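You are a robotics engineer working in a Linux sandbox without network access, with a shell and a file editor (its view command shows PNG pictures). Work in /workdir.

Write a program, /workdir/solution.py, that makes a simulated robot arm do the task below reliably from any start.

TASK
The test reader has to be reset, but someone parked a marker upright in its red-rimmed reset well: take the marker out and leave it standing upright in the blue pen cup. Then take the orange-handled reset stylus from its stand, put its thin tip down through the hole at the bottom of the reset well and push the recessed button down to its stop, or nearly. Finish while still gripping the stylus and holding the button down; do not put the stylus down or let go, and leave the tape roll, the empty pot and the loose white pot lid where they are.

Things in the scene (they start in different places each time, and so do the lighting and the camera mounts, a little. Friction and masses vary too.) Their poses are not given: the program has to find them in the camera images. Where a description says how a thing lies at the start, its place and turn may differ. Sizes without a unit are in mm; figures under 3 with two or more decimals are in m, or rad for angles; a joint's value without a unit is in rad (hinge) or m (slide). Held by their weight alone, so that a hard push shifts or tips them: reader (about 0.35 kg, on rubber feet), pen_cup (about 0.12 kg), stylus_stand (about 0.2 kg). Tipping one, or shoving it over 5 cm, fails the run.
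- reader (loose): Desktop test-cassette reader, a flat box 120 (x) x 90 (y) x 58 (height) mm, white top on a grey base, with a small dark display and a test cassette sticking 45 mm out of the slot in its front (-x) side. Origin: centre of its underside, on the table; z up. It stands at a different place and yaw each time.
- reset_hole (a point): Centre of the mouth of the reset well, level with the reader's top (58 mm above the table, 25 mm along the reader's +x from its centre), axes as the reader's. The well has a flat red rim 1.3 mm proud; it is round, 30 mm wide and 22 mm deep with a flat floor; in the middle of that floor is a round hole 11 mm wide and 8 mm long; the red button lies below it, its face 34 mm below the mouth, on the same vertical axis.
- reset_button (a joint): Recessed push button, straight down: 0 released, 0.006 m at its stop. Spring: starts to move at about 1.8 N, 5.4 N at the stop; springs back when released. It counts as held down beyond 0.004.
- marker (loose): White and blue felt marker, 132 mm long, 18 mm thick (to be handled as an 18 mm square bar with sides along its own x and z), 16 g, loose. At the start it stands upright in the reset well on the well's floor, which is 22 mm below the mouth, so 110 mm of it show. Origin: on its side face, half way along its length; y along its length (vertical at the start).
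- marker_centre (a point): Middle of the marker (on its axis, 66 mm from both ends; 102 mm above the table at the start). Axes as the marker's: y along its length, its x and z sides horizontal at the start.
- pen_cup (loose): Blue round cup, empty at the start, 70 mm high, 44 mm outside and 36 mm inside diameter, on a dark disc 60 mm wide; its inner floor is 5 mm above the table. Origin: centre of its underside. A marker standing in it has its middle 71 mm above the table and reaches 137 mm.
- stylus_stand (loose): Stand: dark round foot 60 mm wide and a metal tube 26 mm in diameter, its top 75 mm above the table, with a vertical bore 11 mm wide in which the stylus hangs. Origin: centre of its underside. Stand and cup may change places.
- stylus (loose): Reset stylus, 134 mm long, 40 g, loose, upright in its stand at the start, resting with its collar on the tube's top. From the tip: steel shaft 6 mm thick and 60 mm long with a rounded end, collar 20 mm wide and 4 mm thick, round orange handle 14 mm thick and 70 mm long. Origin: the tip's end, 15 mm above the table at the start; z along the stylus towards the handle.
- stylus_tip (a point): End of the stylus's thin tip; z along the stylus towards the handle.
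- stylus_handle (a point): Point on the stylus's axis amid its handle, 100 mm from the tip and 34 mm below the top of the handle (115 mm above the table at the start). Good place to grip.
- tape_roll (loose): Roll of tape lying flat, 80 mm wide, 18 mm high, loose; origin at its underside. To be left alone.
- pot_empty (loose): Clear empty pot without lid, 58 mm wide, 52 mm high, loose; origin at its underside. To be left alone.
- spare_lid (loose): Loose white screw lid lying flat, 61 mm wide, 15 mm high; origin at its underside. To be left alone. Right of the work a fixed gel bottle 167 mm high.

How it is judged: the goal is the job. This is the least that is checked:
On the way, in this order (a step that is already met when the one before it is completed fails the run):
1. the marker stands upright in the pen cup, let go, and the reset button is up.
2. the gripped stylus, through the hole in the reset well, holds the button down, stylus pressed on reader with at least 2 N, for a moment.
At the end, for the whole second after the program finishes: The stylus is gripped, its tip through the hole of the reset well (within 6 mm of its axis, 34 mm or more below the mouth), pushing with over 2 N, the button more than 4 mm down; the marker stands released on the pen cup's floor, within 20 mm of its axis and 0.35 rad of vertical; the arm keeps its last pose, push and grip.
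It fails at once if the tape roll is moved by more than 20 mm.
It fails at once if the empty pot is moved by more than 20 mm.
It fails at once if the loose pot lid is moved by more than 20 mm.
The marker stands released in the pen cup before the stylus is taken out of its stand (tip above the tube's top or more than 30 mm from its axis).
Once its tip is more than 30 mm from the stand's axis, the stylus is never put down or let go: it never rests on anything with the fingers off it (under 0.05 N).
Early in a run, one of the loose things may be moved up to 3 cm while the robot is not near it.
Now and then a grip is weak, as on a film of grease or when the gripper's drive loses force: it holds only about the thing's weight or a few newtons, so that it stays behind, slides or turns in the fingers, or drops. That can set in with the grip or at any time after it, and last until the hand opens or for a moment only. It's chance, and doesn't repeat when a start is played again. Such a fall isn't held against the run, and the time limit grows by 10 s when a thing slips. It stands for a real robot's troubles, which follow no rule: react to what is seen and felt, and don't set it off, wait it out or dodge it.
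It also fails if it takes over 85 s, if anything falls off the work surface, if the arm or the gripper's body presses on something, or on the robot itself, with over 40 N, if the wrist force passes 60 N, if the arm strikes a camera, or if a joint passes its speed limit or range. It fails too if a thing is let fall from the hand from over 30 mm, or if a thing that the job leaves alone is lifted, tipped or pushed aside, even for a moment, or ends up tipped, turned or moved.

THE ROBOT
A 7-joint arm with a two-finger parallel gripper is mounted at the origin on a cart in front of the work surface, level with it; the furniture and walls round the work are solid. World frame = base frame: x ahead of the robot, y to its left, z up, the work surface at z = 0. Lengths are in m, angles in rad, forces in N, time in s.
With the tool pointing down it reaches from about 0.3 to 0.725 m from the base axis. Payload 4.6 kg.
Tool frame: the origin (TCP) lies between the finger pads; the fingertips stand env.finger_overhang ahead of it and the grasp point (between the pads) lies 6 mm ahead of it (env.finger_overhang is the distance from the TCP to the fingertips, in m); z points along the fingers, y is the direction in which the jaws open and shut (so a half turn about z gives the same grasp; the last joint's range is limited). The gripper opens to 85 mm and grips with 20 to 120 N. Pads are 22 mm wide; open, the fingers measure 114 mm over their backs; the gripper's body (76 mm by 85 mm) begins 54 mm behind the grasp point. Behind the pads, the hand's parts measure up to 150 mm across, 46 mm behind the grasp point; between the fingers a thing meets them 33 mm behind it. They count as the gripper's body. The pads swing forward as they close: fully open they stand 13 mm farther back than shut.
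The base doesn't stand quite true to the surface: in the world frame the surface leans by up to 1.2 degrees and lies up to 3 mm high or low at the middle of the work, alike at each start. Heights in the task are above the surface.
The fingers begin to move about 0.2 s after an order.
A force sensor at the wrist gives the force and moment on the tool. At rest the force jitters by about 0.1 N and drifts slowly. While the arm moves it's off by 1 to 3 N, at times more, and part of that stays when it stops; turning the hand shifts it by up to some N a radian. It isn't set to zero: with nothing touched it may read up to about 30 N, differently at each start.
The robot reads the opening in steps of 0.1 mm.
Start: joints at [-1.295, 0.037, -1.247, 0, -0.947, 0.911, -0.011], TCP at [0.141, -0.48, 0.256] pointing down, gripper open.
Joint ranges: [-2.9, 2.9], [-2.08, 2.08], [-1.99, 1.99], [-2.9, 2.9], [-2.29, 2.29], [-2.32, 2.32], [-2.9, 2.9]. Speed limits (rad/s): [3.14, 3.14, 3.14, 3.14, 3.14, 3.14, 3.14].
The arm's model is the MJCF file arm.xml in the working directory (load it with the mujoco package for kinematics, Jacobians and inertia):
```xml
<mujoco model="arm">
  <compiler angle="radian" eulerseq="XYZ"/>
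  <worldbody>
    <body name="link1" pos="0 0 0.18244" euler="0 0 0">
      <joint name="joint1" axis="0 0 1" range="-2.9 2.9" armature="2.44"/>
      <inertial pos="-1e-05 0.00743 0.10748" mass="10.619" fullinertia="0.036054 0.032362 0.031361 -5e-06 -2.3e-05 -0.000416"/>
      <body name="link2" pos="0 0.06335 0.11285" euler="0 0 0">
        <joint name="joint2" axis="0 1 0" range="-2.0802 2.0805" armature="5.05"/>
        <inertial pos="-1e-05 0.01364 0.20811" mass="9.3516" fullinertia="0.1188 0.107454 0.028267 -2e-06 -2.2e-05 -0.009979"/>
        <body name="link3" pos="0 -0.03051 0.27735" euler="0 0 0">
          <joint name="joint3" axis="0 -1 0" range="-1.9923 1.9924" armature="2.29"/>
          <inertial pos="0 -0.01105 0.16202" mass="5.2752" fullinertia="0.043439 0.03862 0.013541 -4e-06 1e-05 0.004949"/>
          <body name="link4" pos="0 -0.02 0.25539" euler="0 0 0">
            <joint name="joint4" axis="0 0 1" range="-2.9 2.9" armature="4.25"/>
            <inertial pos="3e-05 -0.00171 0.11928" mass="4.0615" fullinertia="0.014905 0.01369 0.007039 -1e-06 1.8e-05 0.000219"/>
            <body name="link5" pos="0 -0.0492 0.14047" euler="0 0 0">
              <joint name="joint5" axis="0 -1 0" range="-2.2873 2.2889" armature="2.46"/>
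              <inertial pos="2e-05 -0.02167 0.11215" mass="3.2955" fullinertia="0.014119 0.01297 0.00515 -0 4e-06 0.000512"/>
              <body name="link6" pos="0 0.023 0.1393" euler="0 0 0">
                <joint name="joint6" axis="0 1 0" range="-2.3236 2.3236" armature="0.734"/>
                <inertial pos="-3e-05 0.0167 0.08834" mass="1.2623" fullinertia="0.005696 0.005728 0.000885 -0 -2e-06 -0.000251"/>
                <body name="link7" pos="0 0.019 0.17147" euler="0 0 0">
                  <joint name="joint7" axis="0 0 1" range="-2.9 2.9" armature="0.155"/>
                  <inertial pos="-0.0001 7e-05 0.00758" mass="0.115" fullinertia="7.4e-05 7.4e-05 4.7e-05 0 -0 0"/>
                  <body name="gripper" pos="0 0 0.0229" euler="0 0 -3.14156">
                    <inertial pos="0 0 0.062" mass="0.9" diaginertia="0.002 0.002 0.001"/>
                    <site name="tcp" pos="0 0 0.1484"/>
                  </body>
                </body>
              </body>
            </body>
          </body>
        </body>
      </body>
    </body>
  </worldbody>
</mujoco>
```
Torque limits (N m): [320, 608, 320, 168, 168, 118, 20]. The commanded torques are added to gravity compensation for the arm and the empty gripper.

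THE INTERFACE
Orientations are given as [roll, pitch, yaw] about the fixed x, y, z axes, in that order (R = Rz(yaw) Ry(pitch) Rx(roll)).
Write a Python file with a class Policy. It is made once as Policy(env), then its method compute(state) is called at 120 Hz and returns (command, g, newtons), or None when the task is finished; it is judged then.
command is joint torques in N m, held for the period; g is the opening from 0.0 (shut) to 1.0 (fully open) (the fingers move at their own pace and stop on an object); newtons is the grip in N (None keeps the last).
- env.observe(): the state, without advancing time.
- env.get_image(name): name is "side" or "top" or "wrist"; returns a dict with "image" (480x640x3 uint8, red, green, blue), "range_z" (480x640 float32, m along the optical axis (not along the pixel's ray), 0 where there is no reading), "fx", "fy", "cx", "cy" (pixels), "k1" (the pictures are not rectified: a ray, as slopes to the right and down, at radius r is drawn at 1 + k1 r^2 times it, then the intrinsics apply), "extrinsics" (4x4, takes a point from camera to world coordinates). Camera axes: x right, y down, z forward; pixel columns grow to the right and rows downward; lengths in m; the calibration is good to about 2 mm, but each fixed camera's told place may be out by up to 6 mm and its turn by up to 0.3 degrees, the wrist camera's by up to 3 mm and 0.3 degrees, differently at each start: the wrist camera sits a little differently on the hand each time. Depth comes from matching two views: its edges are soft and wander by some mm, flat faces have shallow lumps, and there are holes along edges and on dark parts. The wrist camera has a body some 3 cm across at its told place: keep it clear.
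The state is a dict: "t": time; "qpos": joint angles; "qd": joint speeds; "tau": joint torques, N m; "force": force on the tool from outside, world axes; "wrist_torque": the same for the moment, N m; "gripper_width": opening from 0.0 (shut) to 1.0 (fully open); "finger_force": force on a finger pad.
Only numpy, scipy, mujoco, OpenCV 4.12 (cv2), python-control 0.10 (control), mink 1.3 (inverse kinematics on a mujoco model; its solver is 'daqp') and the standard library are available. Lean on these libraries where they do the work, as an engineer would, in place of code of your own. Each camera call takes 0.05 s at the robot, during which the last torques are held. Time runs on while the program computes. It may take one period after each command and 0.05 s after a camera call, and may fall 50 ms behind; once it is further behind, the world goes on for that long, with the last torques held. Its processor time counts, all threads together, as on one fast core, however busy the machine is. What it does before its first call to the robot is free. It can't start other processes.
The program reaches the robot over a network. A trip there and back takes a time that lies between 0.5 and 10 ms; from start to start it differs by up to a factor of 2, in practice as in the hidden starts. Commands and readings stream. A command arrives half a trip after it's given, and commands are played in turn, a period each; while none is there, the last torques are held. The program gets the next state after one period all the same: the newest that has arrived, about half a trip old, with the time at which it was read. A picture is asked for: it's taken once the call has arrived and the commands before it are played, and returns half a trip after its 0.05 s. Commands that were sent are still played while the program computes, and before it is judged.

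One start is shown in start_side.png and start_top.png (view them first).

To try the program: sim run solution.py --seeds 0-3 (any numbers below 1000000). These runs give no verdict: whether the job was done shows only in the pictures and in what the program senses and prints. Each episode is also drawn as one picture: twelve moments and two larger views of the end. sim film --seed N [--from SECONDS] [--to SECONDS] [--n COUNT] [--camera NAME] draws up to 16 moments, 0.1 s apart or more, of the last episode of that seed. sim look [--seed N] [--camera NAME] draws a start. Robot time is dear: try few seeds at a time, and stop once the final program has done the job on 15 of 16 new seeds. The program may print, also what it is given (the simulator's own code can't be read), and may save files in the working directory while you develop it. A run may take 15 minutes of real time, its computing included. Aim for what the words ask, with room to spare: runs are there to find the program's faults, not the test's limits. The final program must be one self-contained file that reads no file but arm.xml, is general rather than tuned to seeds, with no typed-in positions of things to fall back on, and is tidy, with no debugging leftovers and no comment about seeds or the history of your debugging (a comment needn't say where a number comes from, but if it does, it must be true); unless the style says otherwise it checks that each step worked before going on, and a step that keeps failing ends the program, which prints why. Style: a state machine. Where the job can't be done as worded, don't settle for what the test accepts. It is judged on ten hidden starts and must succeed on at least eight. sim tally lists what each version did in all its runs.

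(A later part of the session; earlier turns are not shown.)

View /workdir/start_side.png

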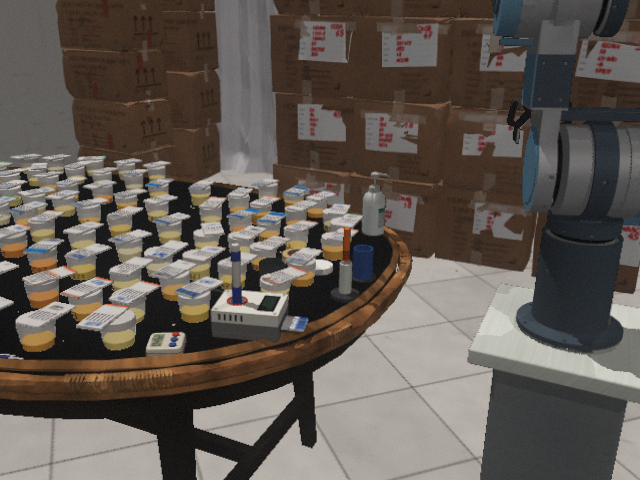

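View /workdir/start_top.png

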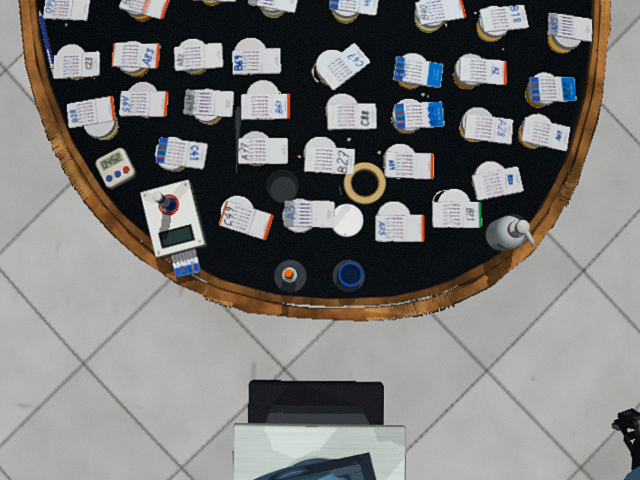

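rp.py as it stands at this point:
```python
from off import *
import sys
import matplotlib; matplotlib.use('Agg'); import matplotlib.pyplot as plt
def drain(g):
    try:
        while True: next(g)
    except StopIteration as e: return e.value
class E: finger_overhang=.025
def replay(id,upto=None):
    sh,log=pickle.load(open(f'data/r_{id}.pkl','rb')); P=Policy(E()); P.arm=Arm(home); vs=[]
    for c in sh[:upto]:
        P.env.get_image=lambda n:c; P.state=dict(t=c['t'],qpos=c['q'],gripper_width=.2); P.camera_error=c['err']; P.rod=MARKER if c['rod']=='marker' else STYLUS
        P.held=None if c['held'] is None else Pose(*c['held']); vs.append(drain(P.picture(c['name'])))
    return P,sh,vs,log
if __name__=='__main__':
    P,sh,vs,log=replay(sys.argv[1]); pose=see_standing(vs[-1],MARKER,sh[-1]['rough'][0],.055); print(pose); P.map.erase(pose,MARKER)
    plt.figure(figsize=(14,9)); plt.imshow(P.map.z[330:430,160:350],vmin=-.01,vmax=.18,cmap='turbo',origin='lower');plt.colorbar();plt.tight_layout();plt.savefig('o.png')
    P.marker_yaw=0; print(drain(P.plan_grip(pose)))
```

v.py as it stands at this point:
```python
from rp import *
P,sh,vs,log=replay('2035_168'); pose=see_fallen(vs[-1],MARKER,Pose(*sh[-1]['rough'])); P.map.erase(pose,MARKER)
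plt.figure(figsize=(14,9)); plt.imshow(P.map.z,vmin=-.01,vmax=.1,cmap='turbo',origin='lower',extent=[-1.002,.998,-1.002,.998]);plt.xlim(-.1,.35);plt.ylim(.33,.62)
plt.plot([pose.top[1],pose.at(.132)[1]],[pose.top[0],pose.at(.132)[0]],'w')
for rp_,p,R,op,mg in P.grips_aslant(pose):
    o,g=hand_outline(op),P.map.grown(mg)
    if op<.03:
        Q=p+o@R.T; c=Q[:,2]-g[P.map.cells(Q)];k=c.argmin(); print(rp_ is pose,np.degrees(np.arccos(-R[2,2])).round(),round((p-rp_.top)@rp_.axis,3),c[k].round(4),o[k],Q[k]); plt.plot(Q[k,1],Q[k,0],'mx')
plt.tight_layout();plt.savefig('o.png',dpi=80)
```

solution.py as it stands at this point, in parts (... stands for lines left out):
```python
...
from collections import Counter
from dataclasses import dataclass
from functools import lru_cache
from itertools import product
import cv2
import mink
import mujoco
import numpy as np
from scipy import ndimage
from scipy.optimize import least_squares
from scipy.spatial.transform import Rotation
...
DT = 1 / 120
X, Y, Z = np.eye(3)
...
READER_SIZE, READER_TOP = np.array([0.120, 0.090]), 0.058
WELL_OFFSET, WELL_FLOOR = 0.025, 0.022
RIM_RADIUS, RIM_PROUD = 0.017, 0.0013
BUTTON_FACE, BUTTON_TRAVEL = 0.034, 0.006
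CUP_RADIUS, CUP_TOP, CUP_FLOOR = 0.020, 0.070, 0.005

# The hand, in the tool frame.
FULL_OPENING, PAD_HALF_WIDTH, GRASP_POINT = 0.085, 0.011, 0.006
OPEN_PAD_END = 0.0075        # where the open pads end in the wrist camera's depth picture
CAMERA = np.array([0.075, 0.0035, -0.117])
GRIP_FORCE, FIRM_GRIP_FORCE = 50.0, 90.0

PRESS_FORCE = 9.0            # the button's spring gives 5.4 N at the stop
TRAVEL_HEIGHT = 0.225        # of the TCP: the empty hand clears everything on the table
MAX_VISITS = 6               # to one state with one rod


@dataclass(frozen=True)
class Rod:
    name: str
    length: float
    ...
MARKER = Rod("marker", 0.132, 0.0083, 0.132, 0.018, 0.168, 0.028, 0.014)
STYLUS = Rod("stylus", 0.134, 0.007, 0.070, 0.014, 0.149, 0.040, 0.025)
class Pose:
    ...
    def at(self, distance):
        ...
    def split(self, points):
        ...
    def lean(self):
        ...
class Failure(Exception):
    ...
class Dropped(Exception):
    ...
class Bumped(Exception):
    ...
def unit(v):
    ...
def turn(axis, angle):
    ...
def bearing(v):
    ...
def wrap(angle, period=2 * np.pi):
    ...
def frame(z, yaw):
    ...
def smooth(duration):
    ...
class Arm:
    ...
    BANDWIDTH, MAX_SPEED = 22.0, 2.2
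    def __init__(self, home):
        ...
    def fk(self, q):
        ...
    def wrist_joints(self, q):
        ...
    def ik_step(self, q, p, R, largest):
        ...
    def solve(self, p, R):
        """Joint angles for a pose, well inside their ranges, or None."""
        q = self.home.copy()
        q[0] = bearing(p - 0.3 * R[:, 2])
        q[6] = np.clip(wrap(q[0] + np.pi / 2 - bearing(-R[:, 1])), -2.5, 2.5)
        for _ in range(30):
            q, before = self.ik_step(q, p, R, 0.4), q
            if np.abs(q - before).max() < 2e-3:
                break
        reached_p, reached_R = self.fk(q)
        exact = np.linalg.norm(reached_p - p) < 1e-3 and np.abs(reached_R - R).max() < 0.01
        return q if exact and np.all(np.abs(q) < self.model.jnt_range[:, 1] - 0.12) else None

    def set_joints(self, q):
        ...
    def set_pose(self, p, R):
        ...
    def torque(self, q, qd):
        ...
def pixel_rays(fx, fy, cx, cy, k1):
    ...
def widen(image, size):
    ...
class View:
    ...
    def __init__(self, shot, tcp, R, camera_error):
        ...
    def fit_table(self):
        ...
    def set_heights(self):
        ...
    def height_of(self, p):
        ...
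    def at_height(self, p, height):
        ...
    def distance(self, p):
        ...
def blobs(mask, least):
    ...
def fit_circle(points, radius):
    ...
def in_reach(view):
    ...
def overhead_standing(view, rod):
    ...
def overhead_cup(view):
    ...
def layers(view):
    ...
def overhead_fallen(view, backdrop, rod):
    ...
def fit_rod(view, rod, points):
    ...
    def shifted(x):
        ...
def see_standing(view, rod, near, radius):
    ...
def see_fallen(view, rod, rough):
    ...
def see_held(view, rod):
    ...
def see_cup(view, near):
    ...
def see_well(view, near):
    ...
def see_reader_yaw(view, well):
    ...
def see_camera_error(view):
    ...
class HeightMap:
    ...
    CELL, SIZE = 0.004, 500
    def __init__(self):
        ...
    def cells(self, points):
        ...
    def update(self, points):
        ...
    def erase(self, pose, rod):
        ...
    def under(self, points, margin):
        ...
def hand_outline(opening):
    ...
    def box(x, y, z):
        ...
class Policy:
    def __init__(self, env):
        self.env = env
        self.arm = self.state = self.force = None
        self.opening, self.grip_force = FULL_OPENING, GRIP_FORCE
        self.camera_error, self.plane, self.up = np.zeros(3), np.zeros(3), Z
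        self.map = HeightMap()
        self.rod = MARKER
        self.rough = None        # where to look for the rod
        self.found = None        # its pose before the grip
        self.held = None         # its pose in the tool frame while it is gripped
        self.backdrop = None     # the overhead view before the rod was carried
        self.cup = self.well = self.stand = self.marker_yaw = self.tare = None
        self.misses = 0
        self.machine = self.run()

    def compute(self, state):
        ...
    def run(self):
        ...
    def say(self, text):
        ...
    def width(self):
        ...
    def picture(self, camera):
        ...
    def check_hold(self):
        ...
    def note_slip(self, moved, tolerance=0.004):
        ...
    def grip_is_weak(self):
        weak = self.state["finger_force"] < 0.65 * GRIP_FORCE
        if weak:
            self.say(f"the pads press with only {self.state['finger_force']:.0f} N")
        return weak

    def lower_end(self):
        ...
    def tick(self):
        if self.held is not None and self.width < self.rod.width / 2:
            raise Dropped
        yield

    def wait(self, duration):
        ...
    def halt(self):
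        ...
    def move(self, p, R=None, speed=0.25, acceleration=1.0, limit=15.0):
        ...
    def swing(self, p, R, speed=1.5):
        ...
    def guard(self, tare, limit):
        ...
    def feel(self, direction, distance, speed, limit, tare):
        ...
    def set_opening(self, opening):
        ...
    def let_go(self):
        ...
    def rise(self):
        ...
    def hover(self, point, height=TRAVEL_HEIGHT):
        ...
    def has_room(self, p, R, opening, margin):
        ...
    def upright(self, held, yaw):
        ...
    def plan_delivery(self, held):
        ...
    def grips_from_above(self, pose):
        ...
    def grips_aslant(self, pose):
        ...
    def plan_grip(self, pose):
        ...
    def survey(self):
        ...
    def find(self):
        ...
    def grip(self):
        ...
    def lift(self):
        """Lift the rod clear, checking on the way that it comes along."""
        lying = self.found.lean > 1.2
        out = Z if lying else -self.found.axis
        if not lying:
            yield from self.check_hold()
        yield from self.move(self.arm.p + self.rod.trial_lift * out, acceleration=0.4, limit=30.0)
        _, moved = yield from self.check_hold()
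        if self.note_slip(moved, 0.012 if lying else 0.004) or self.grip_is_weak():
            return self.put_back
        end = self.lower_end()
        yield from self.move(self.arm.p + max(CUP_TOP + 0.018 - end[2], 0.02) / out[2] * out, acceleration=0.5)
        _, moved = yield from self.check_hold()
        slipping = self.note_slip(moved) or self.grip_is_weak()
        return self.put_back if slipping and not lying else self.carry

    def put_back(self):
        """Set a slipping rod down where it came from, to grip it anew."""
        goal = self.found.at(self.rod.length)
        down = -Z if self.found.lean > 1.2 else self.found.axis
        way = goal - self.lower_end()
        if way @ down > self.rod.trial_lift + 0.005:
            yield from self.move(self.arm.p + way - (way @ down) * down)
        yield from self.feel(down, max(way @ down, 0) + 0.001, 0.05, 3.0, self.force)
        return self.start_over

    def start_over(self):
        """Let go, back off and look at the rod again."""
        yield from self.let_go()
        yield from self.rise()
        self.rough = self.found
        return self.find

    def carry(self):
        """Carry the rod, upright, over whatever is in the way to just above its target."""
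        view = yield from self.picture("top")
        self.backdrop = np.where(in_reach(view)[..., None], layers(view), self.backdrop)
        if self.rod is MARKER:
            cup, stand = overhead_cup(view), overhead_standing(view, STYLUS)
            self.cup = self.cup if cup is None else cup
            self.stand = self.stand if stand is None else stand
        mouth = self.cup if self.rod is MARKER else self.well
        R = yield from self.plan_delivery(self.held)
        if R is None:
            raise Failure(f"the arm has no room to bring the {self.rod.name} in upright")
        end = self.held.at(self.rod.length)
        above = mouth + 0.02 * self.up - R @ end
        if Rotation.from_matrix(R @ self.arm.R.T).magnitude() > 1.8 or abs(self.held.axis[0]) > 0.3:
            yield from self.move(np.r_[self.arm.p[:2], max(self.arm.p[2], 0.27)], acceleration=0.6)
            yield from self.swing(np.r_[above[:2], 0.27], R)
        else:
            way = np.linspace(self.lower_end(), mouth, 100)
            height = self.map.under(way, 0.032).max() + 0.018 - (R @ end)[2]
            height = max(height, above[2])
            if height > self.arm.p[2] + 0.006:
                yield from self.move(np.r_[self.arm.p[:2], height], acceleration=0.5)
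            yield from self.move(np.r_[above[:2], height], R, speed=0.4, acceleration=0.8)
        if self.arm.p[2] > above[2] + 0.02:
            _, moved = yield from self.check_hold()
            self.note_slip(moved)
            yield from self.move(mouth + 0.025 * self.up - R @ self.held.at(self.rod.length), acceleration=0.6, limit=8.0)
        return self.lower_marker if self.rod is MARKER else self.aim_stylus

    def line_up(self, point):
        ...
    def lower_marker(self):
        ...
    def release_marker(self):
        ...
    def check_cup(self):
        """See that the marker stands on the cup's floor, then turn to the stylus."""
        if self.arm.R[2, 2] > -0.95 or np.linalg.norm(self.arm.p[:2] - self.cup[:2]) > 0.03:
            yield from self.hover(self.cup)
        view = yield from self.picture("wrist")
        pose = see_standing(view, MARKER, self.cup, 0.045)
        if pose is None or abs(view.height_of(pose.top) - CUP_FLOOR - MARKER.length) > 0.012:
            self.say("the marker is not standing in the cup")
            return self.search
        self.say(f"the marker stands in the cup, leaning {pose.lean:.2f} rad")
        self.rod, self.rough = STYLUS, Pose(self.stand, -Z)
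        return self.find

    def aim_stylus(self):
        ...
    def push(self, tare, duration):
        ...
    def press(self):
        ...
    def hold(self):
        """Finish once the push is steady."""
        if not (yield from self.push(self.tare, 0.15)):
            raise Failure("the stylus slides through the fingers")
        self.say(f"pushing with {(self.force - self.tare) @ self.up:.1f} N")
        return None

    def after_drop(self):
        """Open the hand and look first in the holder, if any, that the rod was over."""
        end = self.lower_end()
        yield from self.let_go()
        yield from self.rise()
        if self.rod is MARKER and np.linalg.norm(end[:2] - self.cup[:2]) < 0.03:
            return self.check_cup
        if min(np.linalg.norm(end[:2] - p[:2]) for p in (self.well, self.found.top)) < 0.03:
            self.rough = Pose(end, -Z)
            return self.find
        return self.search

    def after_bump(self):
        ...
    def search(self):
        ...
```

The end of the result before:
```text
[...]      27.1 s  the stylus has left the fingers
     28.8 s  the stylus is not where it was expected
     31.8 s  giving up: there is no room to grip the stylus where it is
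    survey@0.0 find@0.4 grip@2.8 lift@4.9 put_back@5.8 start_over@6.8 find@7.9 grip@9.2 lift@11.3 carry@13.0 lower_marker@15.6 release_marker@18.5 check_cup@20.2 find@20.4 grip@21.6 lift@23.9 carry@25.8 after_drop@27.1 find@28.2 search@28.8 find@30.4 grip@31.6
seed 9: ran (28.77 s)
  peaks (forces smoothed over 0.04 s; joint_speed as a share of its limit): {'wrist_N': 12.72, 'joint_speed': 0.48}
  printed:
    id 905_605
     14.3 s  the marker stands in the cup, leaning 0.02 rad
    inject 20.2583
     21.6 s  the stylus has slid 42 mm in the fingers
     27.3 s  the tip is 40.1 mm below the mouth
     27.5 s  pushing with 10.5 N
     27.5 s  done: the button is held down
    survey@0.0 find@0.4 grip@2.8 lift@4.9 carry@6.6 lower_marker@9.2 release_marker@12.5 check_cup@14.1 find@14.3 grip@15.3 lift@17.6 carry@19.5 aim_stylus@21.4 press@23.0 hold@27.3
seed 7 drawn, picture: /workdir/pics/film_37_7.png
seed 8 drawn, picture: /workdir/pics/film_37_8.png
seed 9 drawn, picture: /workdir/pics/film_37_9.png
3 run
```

```bash
cd /workdir; cat > v.py <<'E'
from rp import *
ims=[]
for id,rod in(('2035_168',MARKER),('910_2311',MARKER),('485_1623',STYLUS),('33_88',STYLUS)):
  P,sh,vs,log=replay(id); pose=see_fallen(vs[-1],rod,Pose(*sh[-1]['rough'])); print(pose); ims.append(sh[-1]['image']); P.map.erase(pose,rod)
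  P.cup=see_cup(vs[-1],overhead_cup(vs[1])); P.well=see_well(vs[2],vs[2].tcp)
  if P.cup is None: P.cup=overhead_cup(vs[1])
  o=[]
  for rp_,p,R,op,mg in P.grips_aslant(pose):
    Q=np.vstack([p-b*R[:,2]+hand_outline(op)@R.T for b in(0,.03,.06)]); held=Pose(R.T@(rp_.top-p),R.T@rp_.axis); c=Q[:,2]-P.map.under(Q,mg)
    o.append((c.min().round(4),rp_ is pose,op,np.degrees(np.arccos(-R[2,2])).round(),round((p-rp_.top)@rp_.axis,3),P.has_room(p,R,op,mg),drain(P.plan_delivery(held)) is not None,hand_outline(op)[c.argmin()%len(hand_outline(op))]))
  for x in sorted(o,key=lambda x:-x[0])[:6]: print(*x)
cv2.imwrite('o.png',np.vstack([np.hstack(ims[i:i+2]) for i in(0,2)])[...,::-1])
E
python v.py;  sim film --seed 5 --from 19 --to 31 --n 12
```

View /workdir/o.png

View /workdir/pics/film_34_5.png

```text
Pose(top=array([ 0.3347, -0.0358,  0.0061]), axis=array([ 0.783 ,  0.622 , -0.0041]))
0.0076 True 0.028 15.0 0.007 False True [-0.011  0.028  0.018]
0.0071 True 0.028 5.0 0.009 False True [-0.0055  0.028   0.018 ]
0.0071 True 0.028 12.0 0.019 False True [-0.011  -0.0233  0.018 ]
0.0071 True 0.028 12.0 0.009 False True [-0.011  -0.0233  0.018 ]
0.0069 True 0.028 19.0 0.032 False True [-0.011  -0.0233  0.018 ]
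0.0069 True 0.028 19.0 0.017 False True [-0.011  -0.0233  0.018 ]
Pose(top=array([ 0.499 , -0.0189,  0.0096]), axis=array([-0.1406,  0.9898, -0.0223]))
-0.0467 False 0.028 37.0 0.004 False True [-0.011 -0.014  0.018]
-0.0467 False 0.028 27.0 0.005 False True [-0.011 -0.014  0.018]
-0.047 True 0.028 19.0 0.046 False True [-0.011   0.0187  0.018 ]
-0.0473 True 0.028 27.0 0.044 False True [-0.011   0.0187  0.018 ]
-0.0475 False 0.028 46.0 0.002 False True [-0.011 -0.014  0.018]
-0.0483 True 0.028 37.0 0.043 False True [-0.011  0.014  0.018]
Pose(top=array([0.6061, 0.1317, 0.0017]), axis=array([-0.6675,  0.7433,  0.0443]))
-0.0374 True 0.028 12.0 0.02 False True [ 0.011  -0.0233  0.018 ]
-0.0376 True 0.028 46.0 0.013 False True [-0.011   0.0233  0.0044]
-0.0383 True 0.028 37.0 0.014 False True [ 0.011 -0.028  0.018]
-0.0392 True 0.028 19.0 0.033 False True [ 0.011 -0.028  0.018]
-0.0393 True 0.028 37.0 0.029 False True [-0.0055 -0.0187  0.018 ]
-0.0394 True 0.028 27.0 0.031 False True [-0.0055 -0.0187  0.018 ]
Pose(top=array([0.5924, 0.2803, 0.0011]), axis=array([0.7919, 0.6082, 0.0547]))
-0.046 True 0.028 19.0 0.018 False True [0.    0.014 0.018]
-0.0462 True 0.028 27.0 0.016 False True [-0.011   0.0187  0.018 ]
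-0.0467 True 0.028 12.0 0.02 False True [0.011 0.014 0.018]
-0.0473 True 0.028 37.0 0.014 False True [-0.011   0.0233  0.018 ]
-0.048 True 0.028 12.0 0.035 False True [-0.011  0.014  0.018]
-0.0489 True 0.028 19.0 0.033 False True [-0.011  0.014  0.018]
picture: /workdir/pics/part_4_5.png
```

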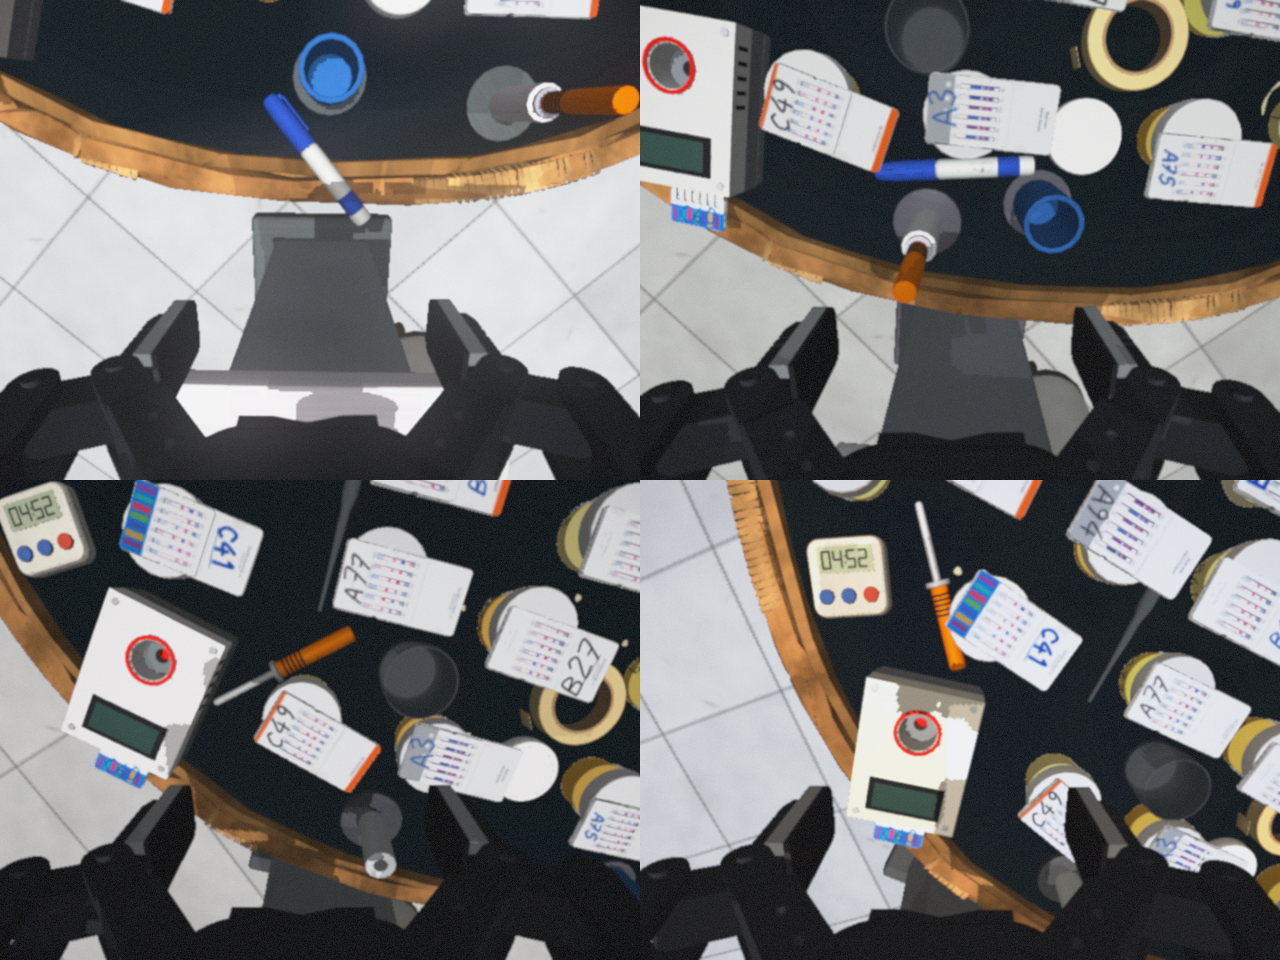

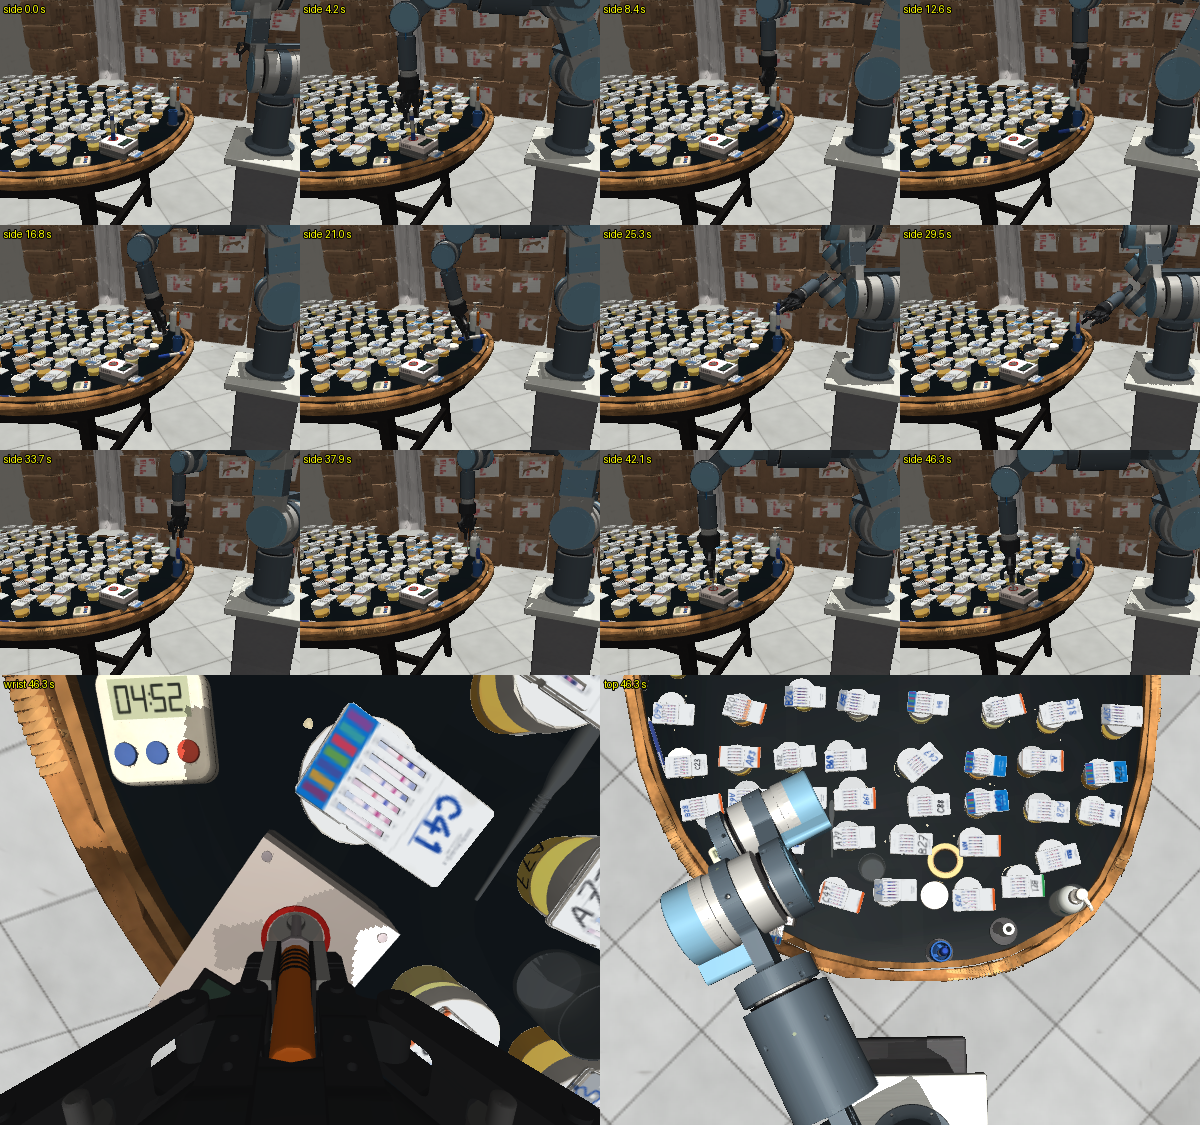

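```bash
cd /workdir; python - <<'E'
s=open('solution.py').read()
def rep(a,b):
    global s
    assert s.count(a)==1,a
    s=s.replace(a,b)
rep('''"""Joint angles for a pose, well inside their ranges, or None."""''','''"""Joint angles for a pose, with some turn left in the last joint, or None."""''')
rep("return q if exact and np.all(np.abs(q) < self.model.jnt_range[:, 1] - 0.12) else None","return q if exact and abs(q[6]) < self.model.jnt_range[6, 1] - 0.12 else None")
rep("MAX_VISITS = 6 ","CARRY_CLEARANCE = 0.045      # under a carried rod, so that it may slide some way in the fingers\nMAX_VISITS = 6 ")
rep('''        if self.held is not None and self.width < self.rod.width / 2:
            raise Dropped
        yield
''','''        """Let one period pass, watching the grip."""
        if self.held is not None and self.width < self.rod.width / 2:
            raise Dropped
        if self.held is not None and self.state["finger_force"] < WEAK_GRIP_FORCE:
            self.grip_force = FIRM_GRIP_FORCE
        yield
''')
rep("GRIP_FORCE, FIRM_GRIP_FORCE = 50.0, 90.0","WEAK_GRIP_FORCE, GRIP_FORCE, FIRM_GRIP_FORCE = 33.0, 50.0, 90.0")
rep("< 0.65 * GRIP_FORCE","< WEAK_GRIP_FORCE")
rep('''            yield from self.check_hold()
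        yield from self.move(self.arm.p + self.rod.trial_lift''','''            yield from self.check_hold()
        self.seat = self.lower_end()
        yield from self.move(self.arm.p + self.rod.trial_lift''')
rep('''        end = self.lower_end()
        yield from self.move(self.arm.p + max(CUP_TOP + 0.018 - end[2], 0.02) / out[2] * out, acceleration=0.5)
''','''        rise = max(CUP_TOP + CARRY_CLEARANCE - self.lower_end()[2], 0.02)
        yield from self.move(self.arm.p + rise / out[2] * out, acceleration=0.5)
''')
a=s.index('        goal = self.found.at(self.rod.length)'); b=s.index("    def start_over")
s=s[:a]+'''        out = Z if self.found.lean > 1.2 else -self.found.axis
        R = Rotation.align_vectors(self.found.axis, self.arm.R @ self.held.axis)[0].as_matrix() @ self.arm.R
        gap = max((self.lower_end() - self.seat) @ out, 0.0)
        yield from self.move(self.seat + gap * out - R @ self.held.at(self.rod.length), R, acceleration=0.5)
        yield from self.feel(-out, gap + 0.001, 0.05, 3.0, self.force)
        yield from self.check_hold()
        if (self.lower_end() - self.seat) @ out < 0.008:
            return self.start_over
        self.say(f"the {self.rod.name} does not go back in; keeping hold of it")
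        rise = max(CUP_TOP + CARRY_CLEARANCE - self.lower_end()[2], 0.02)
        yield from self.move(self.arm.p + rise / out[2] * out, acceleration=0.5, limit=30.0)
        return self.carry

'''+s[b:]
rep("        self.held = None         #","        self.seat = None         # where its lower end rested then\n        self.held = None         #")
rep("0.032).max() + 0.018 -","0.032).max() + CARRY_CLEARANCE -")
rep('''        if self.arm.p[2] > above[2] + 0.02:
            _, moved = yield from self.check_hold()
            self.note_slip(moved)
            yield from self.move(mouth + 0.025 * self.up - R @ self.held.at(self.rod.length), acceleration=0.6, limit=8.0)
''','''        _, moved = yield from self.check_hold()
        self.note_slip(moved)
        end = self.held.at(self.rod.length)
        yield from self.move(mouth + 0.02 * self.up - R @ end, acceleration=0.6, limit=8.0)
''')
rep('''        if pose is None or abs(view.height_of(pose.top) - CUP_FLOOR - MARKER.length) > 0.012:''','''        if pose is None or pose.lean > 0.34 or abs(view.height_of(pose.top) - CUP_FLOOR - MARKER.length) > 0.012:''')
rep("self.push(self.tare, 0.15)","self.push(self.tare, 0.4)")
open('solution.py','w').write(s)
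E
cat > inj2_tail.py <<'E'

_B2=Policy
class Policy(_B2):
    n=0; done=()
    def note_slip(s,moved,tolerance=.004):
        r=super().note_slip(moved,tolerance)
        if s.trace[-1][0]=='lift' and s.lower_end()[2]>.09 and s.rod.name not in s.done: s.done+=(s.rod.name,); print('pretend slip'); return True
        return r
    def press(s):
        if s.n<1: s.n+=1; print('offset'); yield from s.move(s.arm.p+np.array([.007,.003,0]))
        return (yield from super().press())
E
cat solution.py dbg_tail.py inj2_tail.py > inj.py; sim run inj.py --seeds 12-13; (cat solution.py dbg_tail.py inj_tail.py; echo "INJ=('marker','lift',0.9)") > inj.py; sim run inj.py --seeds 14;  (cat solution.py dbg_tail.py inj_tail.py; echo "INJ=('stylus','aim_stylus',0.5)") > inj.py; sim run inj.py --seeds 15-16
```

```text
seed 12: stopped at 58.51 s: the program stopped with an error, or used up its computing time (58.51 s)
  peaks (forces smoothed over 0.04 s; joint_speed as a share of its limit): {'wrist_N': 12.96, 'joint_speed': 0.52}
  printed:
    Traceback (most recent call last):
      File "/workdir/inj.py", line 1120, in compute
        print(' '.join('%s@%s'%x for x in s.trace)); _pk.dump((s.env.shots,np.array(s.log)),open('data/r_%s.pkl'%s.id,'wb'))
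                                                     ~~~~~~~~^^^^^^^^^^^^^^^^^^^^^^^^^^^^^^^^^^^^^^^^^^^^^^^^^^^^^^^^^^^^^^^
    OSError: [Errno 27] File too large
    id 703_2261
    pretend slip
     24.8 s  the marker stands in the cup, leaning 0.02 rad
     29.2 s  the pads press with only 27 N
    pretend slip
    offset
     52.3 s  the tip stopped 23 mm below the mouth
     58.1 s  the tip is 40.4 mm below the mouth
     58.5 s  pushing with 10.0 N
     58.5 s  done: the button is held down
    survey@0.0 find@0.4 grip@2.8 lift@5.2 put_back@7.2 start_over@9.9 find@11.0 grip@12.7 lift@15.2 carry@17.1 lower_marker@20.2 release_marker@22.9 check_cup@24.6 find@24.8 grip@26.0 lift@28.2 put_back@29.2 start_over@30.8 find@32.5 grip@32.8 lift@35.0 put_back@37.2 start_over@40.2 find@42.0 grip@42.3 lift@44.5 carry@46.6 aim_stylus@48.9 press@49.7 aim_stylus@53.0 press@53.7 hold@58.1
seed 13: stopped at 58.00 s: the program stopped with an error, or used up its computing time (58.0 s)
  peaks (forces smoothed over 0.04 s; joint_speed as a share of its limit): {'wrist_N': 12.74, 'joint_speed': 0.51}
  printed:
    Traceback (most recent call last):
      File "/workdir/inj.py", line 1120, in compute
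        print(' '.join('%s@%s'%x for x in s.trace)); _pk.dump((s.env.shots,np.array(s.log)),open('data/r_%s.pkl'%s.id,'wb'))
                                                     ~~~~~~~~^^^^^^^^^^^^^^^^^^^^^^^^^^^^^^^^^^^^^^^^^^^^^^^^^^^^^^^^^^^^^^^
    OSError: [Errno 27] File too large
    id 431_3966
      6.0 s  the pads press with only 1 N
    pretend slip
     31.1 s  the marker stands in the cup, leaning 0.01 rad
    pretend slip
    offset
     51.8 s  the tip stopped 23 mm below the mouth
     57.6 s  the tip is 40.3 mm below the mouth
     58.0 s  pushing with 10.5 N
     58.0 s  done: the button is held down
    survey@0.0 find@0.4 grip@2.8 lift@5.2 put_back@6.0 start_over@7.3 find@8.4 grip@10.1 lift@12.5 put_back@14.4 start_over@17.1 find@18.2 grip@19.9 lift@22.3 carry@24.2 lower_marker@26.4 release_marker@29.3 check_cup@30.9 find@31.1 grip@32.0 lift@34.3 put_back@36.4 start_over@39.4 find@41.1 grip@41.5 lift@43.7 carry@45.8 aim_stylus@48.4 press@49.2 aim_stylus@52.5 press@53.2 hold@57.6
seed 12 drawn, picture: /workdir/pics/film_39_12.png
seed 13 drawn, picture: /workdir/pics/film_39_13.png
2 run
seed 14: ran (37.29 s)
  peaks (forces smoothed over 0.04 s; joint_speed as a share of its limit): {'wrist_N': 11.75, 'joint_speed': 0.48}
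  printed:
    id 1120_858
    inject 5.7083
      6.8 s  the marker has slid 49 mm in the fingers
     22.4 s  the marker stands in the cup, leaning 0.01 rad
     35.6 s  the tip is 40.6 mm below the mouth
     36.0 s  pushing with 11.0 N
     36.0 s  done: the button is held down
    survey@0.0 find@0.4 grip@2.8 lift@4.8 put_back@6.8 start_over@8.5 find@9.7 grip@10.5 lift@12.5 carry@14.4 lower_marker@17.6 release_marker@20.6 check_cup@22.2 find@22.4 grip@23.6 lift@25.8 carry@27.9 aim_stylus@30.4 press@31.2 hold@35.6
seed 14 drawn, picture: /workdir/pics/film_40_14.png
1 run
seed 15: ran (30.08 s)
  peaks (forces smoothed over 0.04 s; joint_speed as a share of its limit): {'wrist_N': 12.35, 'joint_speed': 0.52}
  printed:
    id 400_352
     14.2 s  the marker stands in the cup, leaning 0.02 rad
    inject 22.2083
     22.6 s  the stylus has slid 17 mm in the fingers
     23.3 s  the stylus has slid 23 mm in the fingers
     28.4 s  the tip is 39.5 mm below the mouth
     28.8 s  pushing with 10.6 N
     28.8 s  done: the button is held down
    survey@0.0 find@0.4 grip@2.8 lift@5.3 carry@7.2 lower_marker@9.5 release_marker@12.4 check_cup@14.0 find@14.2 grip@15.2 lift@17.4 carry@19.5 aim_stylus@21.7 press@24.1 hold@28.4
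seed 16: stopped at 49.54 s: the program stopped with an error, or used up its computing time (49.54 s)
  peaks (forces smoothed over 0.04 s; joint_speed as a share of its limit): {'wrist_N': 13.12, 'joint_speed': 0.48}
  printed:
    Traceback (most recent call last):
      File "/workdir/inj.py", line 1127, in compute
        r=super().compute(st)
      File "/workdir/inj.py", line 1120, in compute
        print(' '.join('%s@%s'%x for x in s.trace)); _pk.dump((s.env.shots,np.array(s.log)),open('data/r_%s.pkl'%s.id,'wb'))
                                                     ~~~~~~~~^^^^^^^^^^^^^^^^^^^^^^^^^^^^^^^^^^^^^^^^^^^^^^^^^^^^^^^^^^^^^^^
    OSError: [Errno 27] File too large
    id 992_264
     15.7 s  the marker stands in the cup, leaning 0.01 rad
     21.0 s  the stylus has slid 5 mm in the fingers
     30.3 s  the pads press with only 26 N
    inject 42.5083
     42.8 s  the stylus has slid 6 mm in the fingers
     43.3 s  the stylus has slid 37 mm in the fingers
     44.3 s  the stylus has slid 6 mm in the fingers
     49.1 s  the tip is 39.8 mm below the mouth
     49.5 s  pushing with 10.1 N
     49.5 s  done: the button is held down
    survey@0.0 find@0.4 grip@2.7 lift@5.1 carry@7.0 lower_marker@10.9 release_marker@13.9 check_cup@15.5 find@15.7 grip@16.6 lift@18.9 put_back@21.0 start_over@24.0 find@25.1 grip@26.0 lift@28.2 put_back@30.3 start_over@33.4 find@35.1 grip@35.4 lift@37.7 carry@39.8 aim_stylus@42.0 press@44.8 hold@49.1
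seed 15 drawn, picture: /workdir/pics/film_42_15.png
seed 16 drawn, picture: /workdir/pics/film_42_16.png
2 run
```

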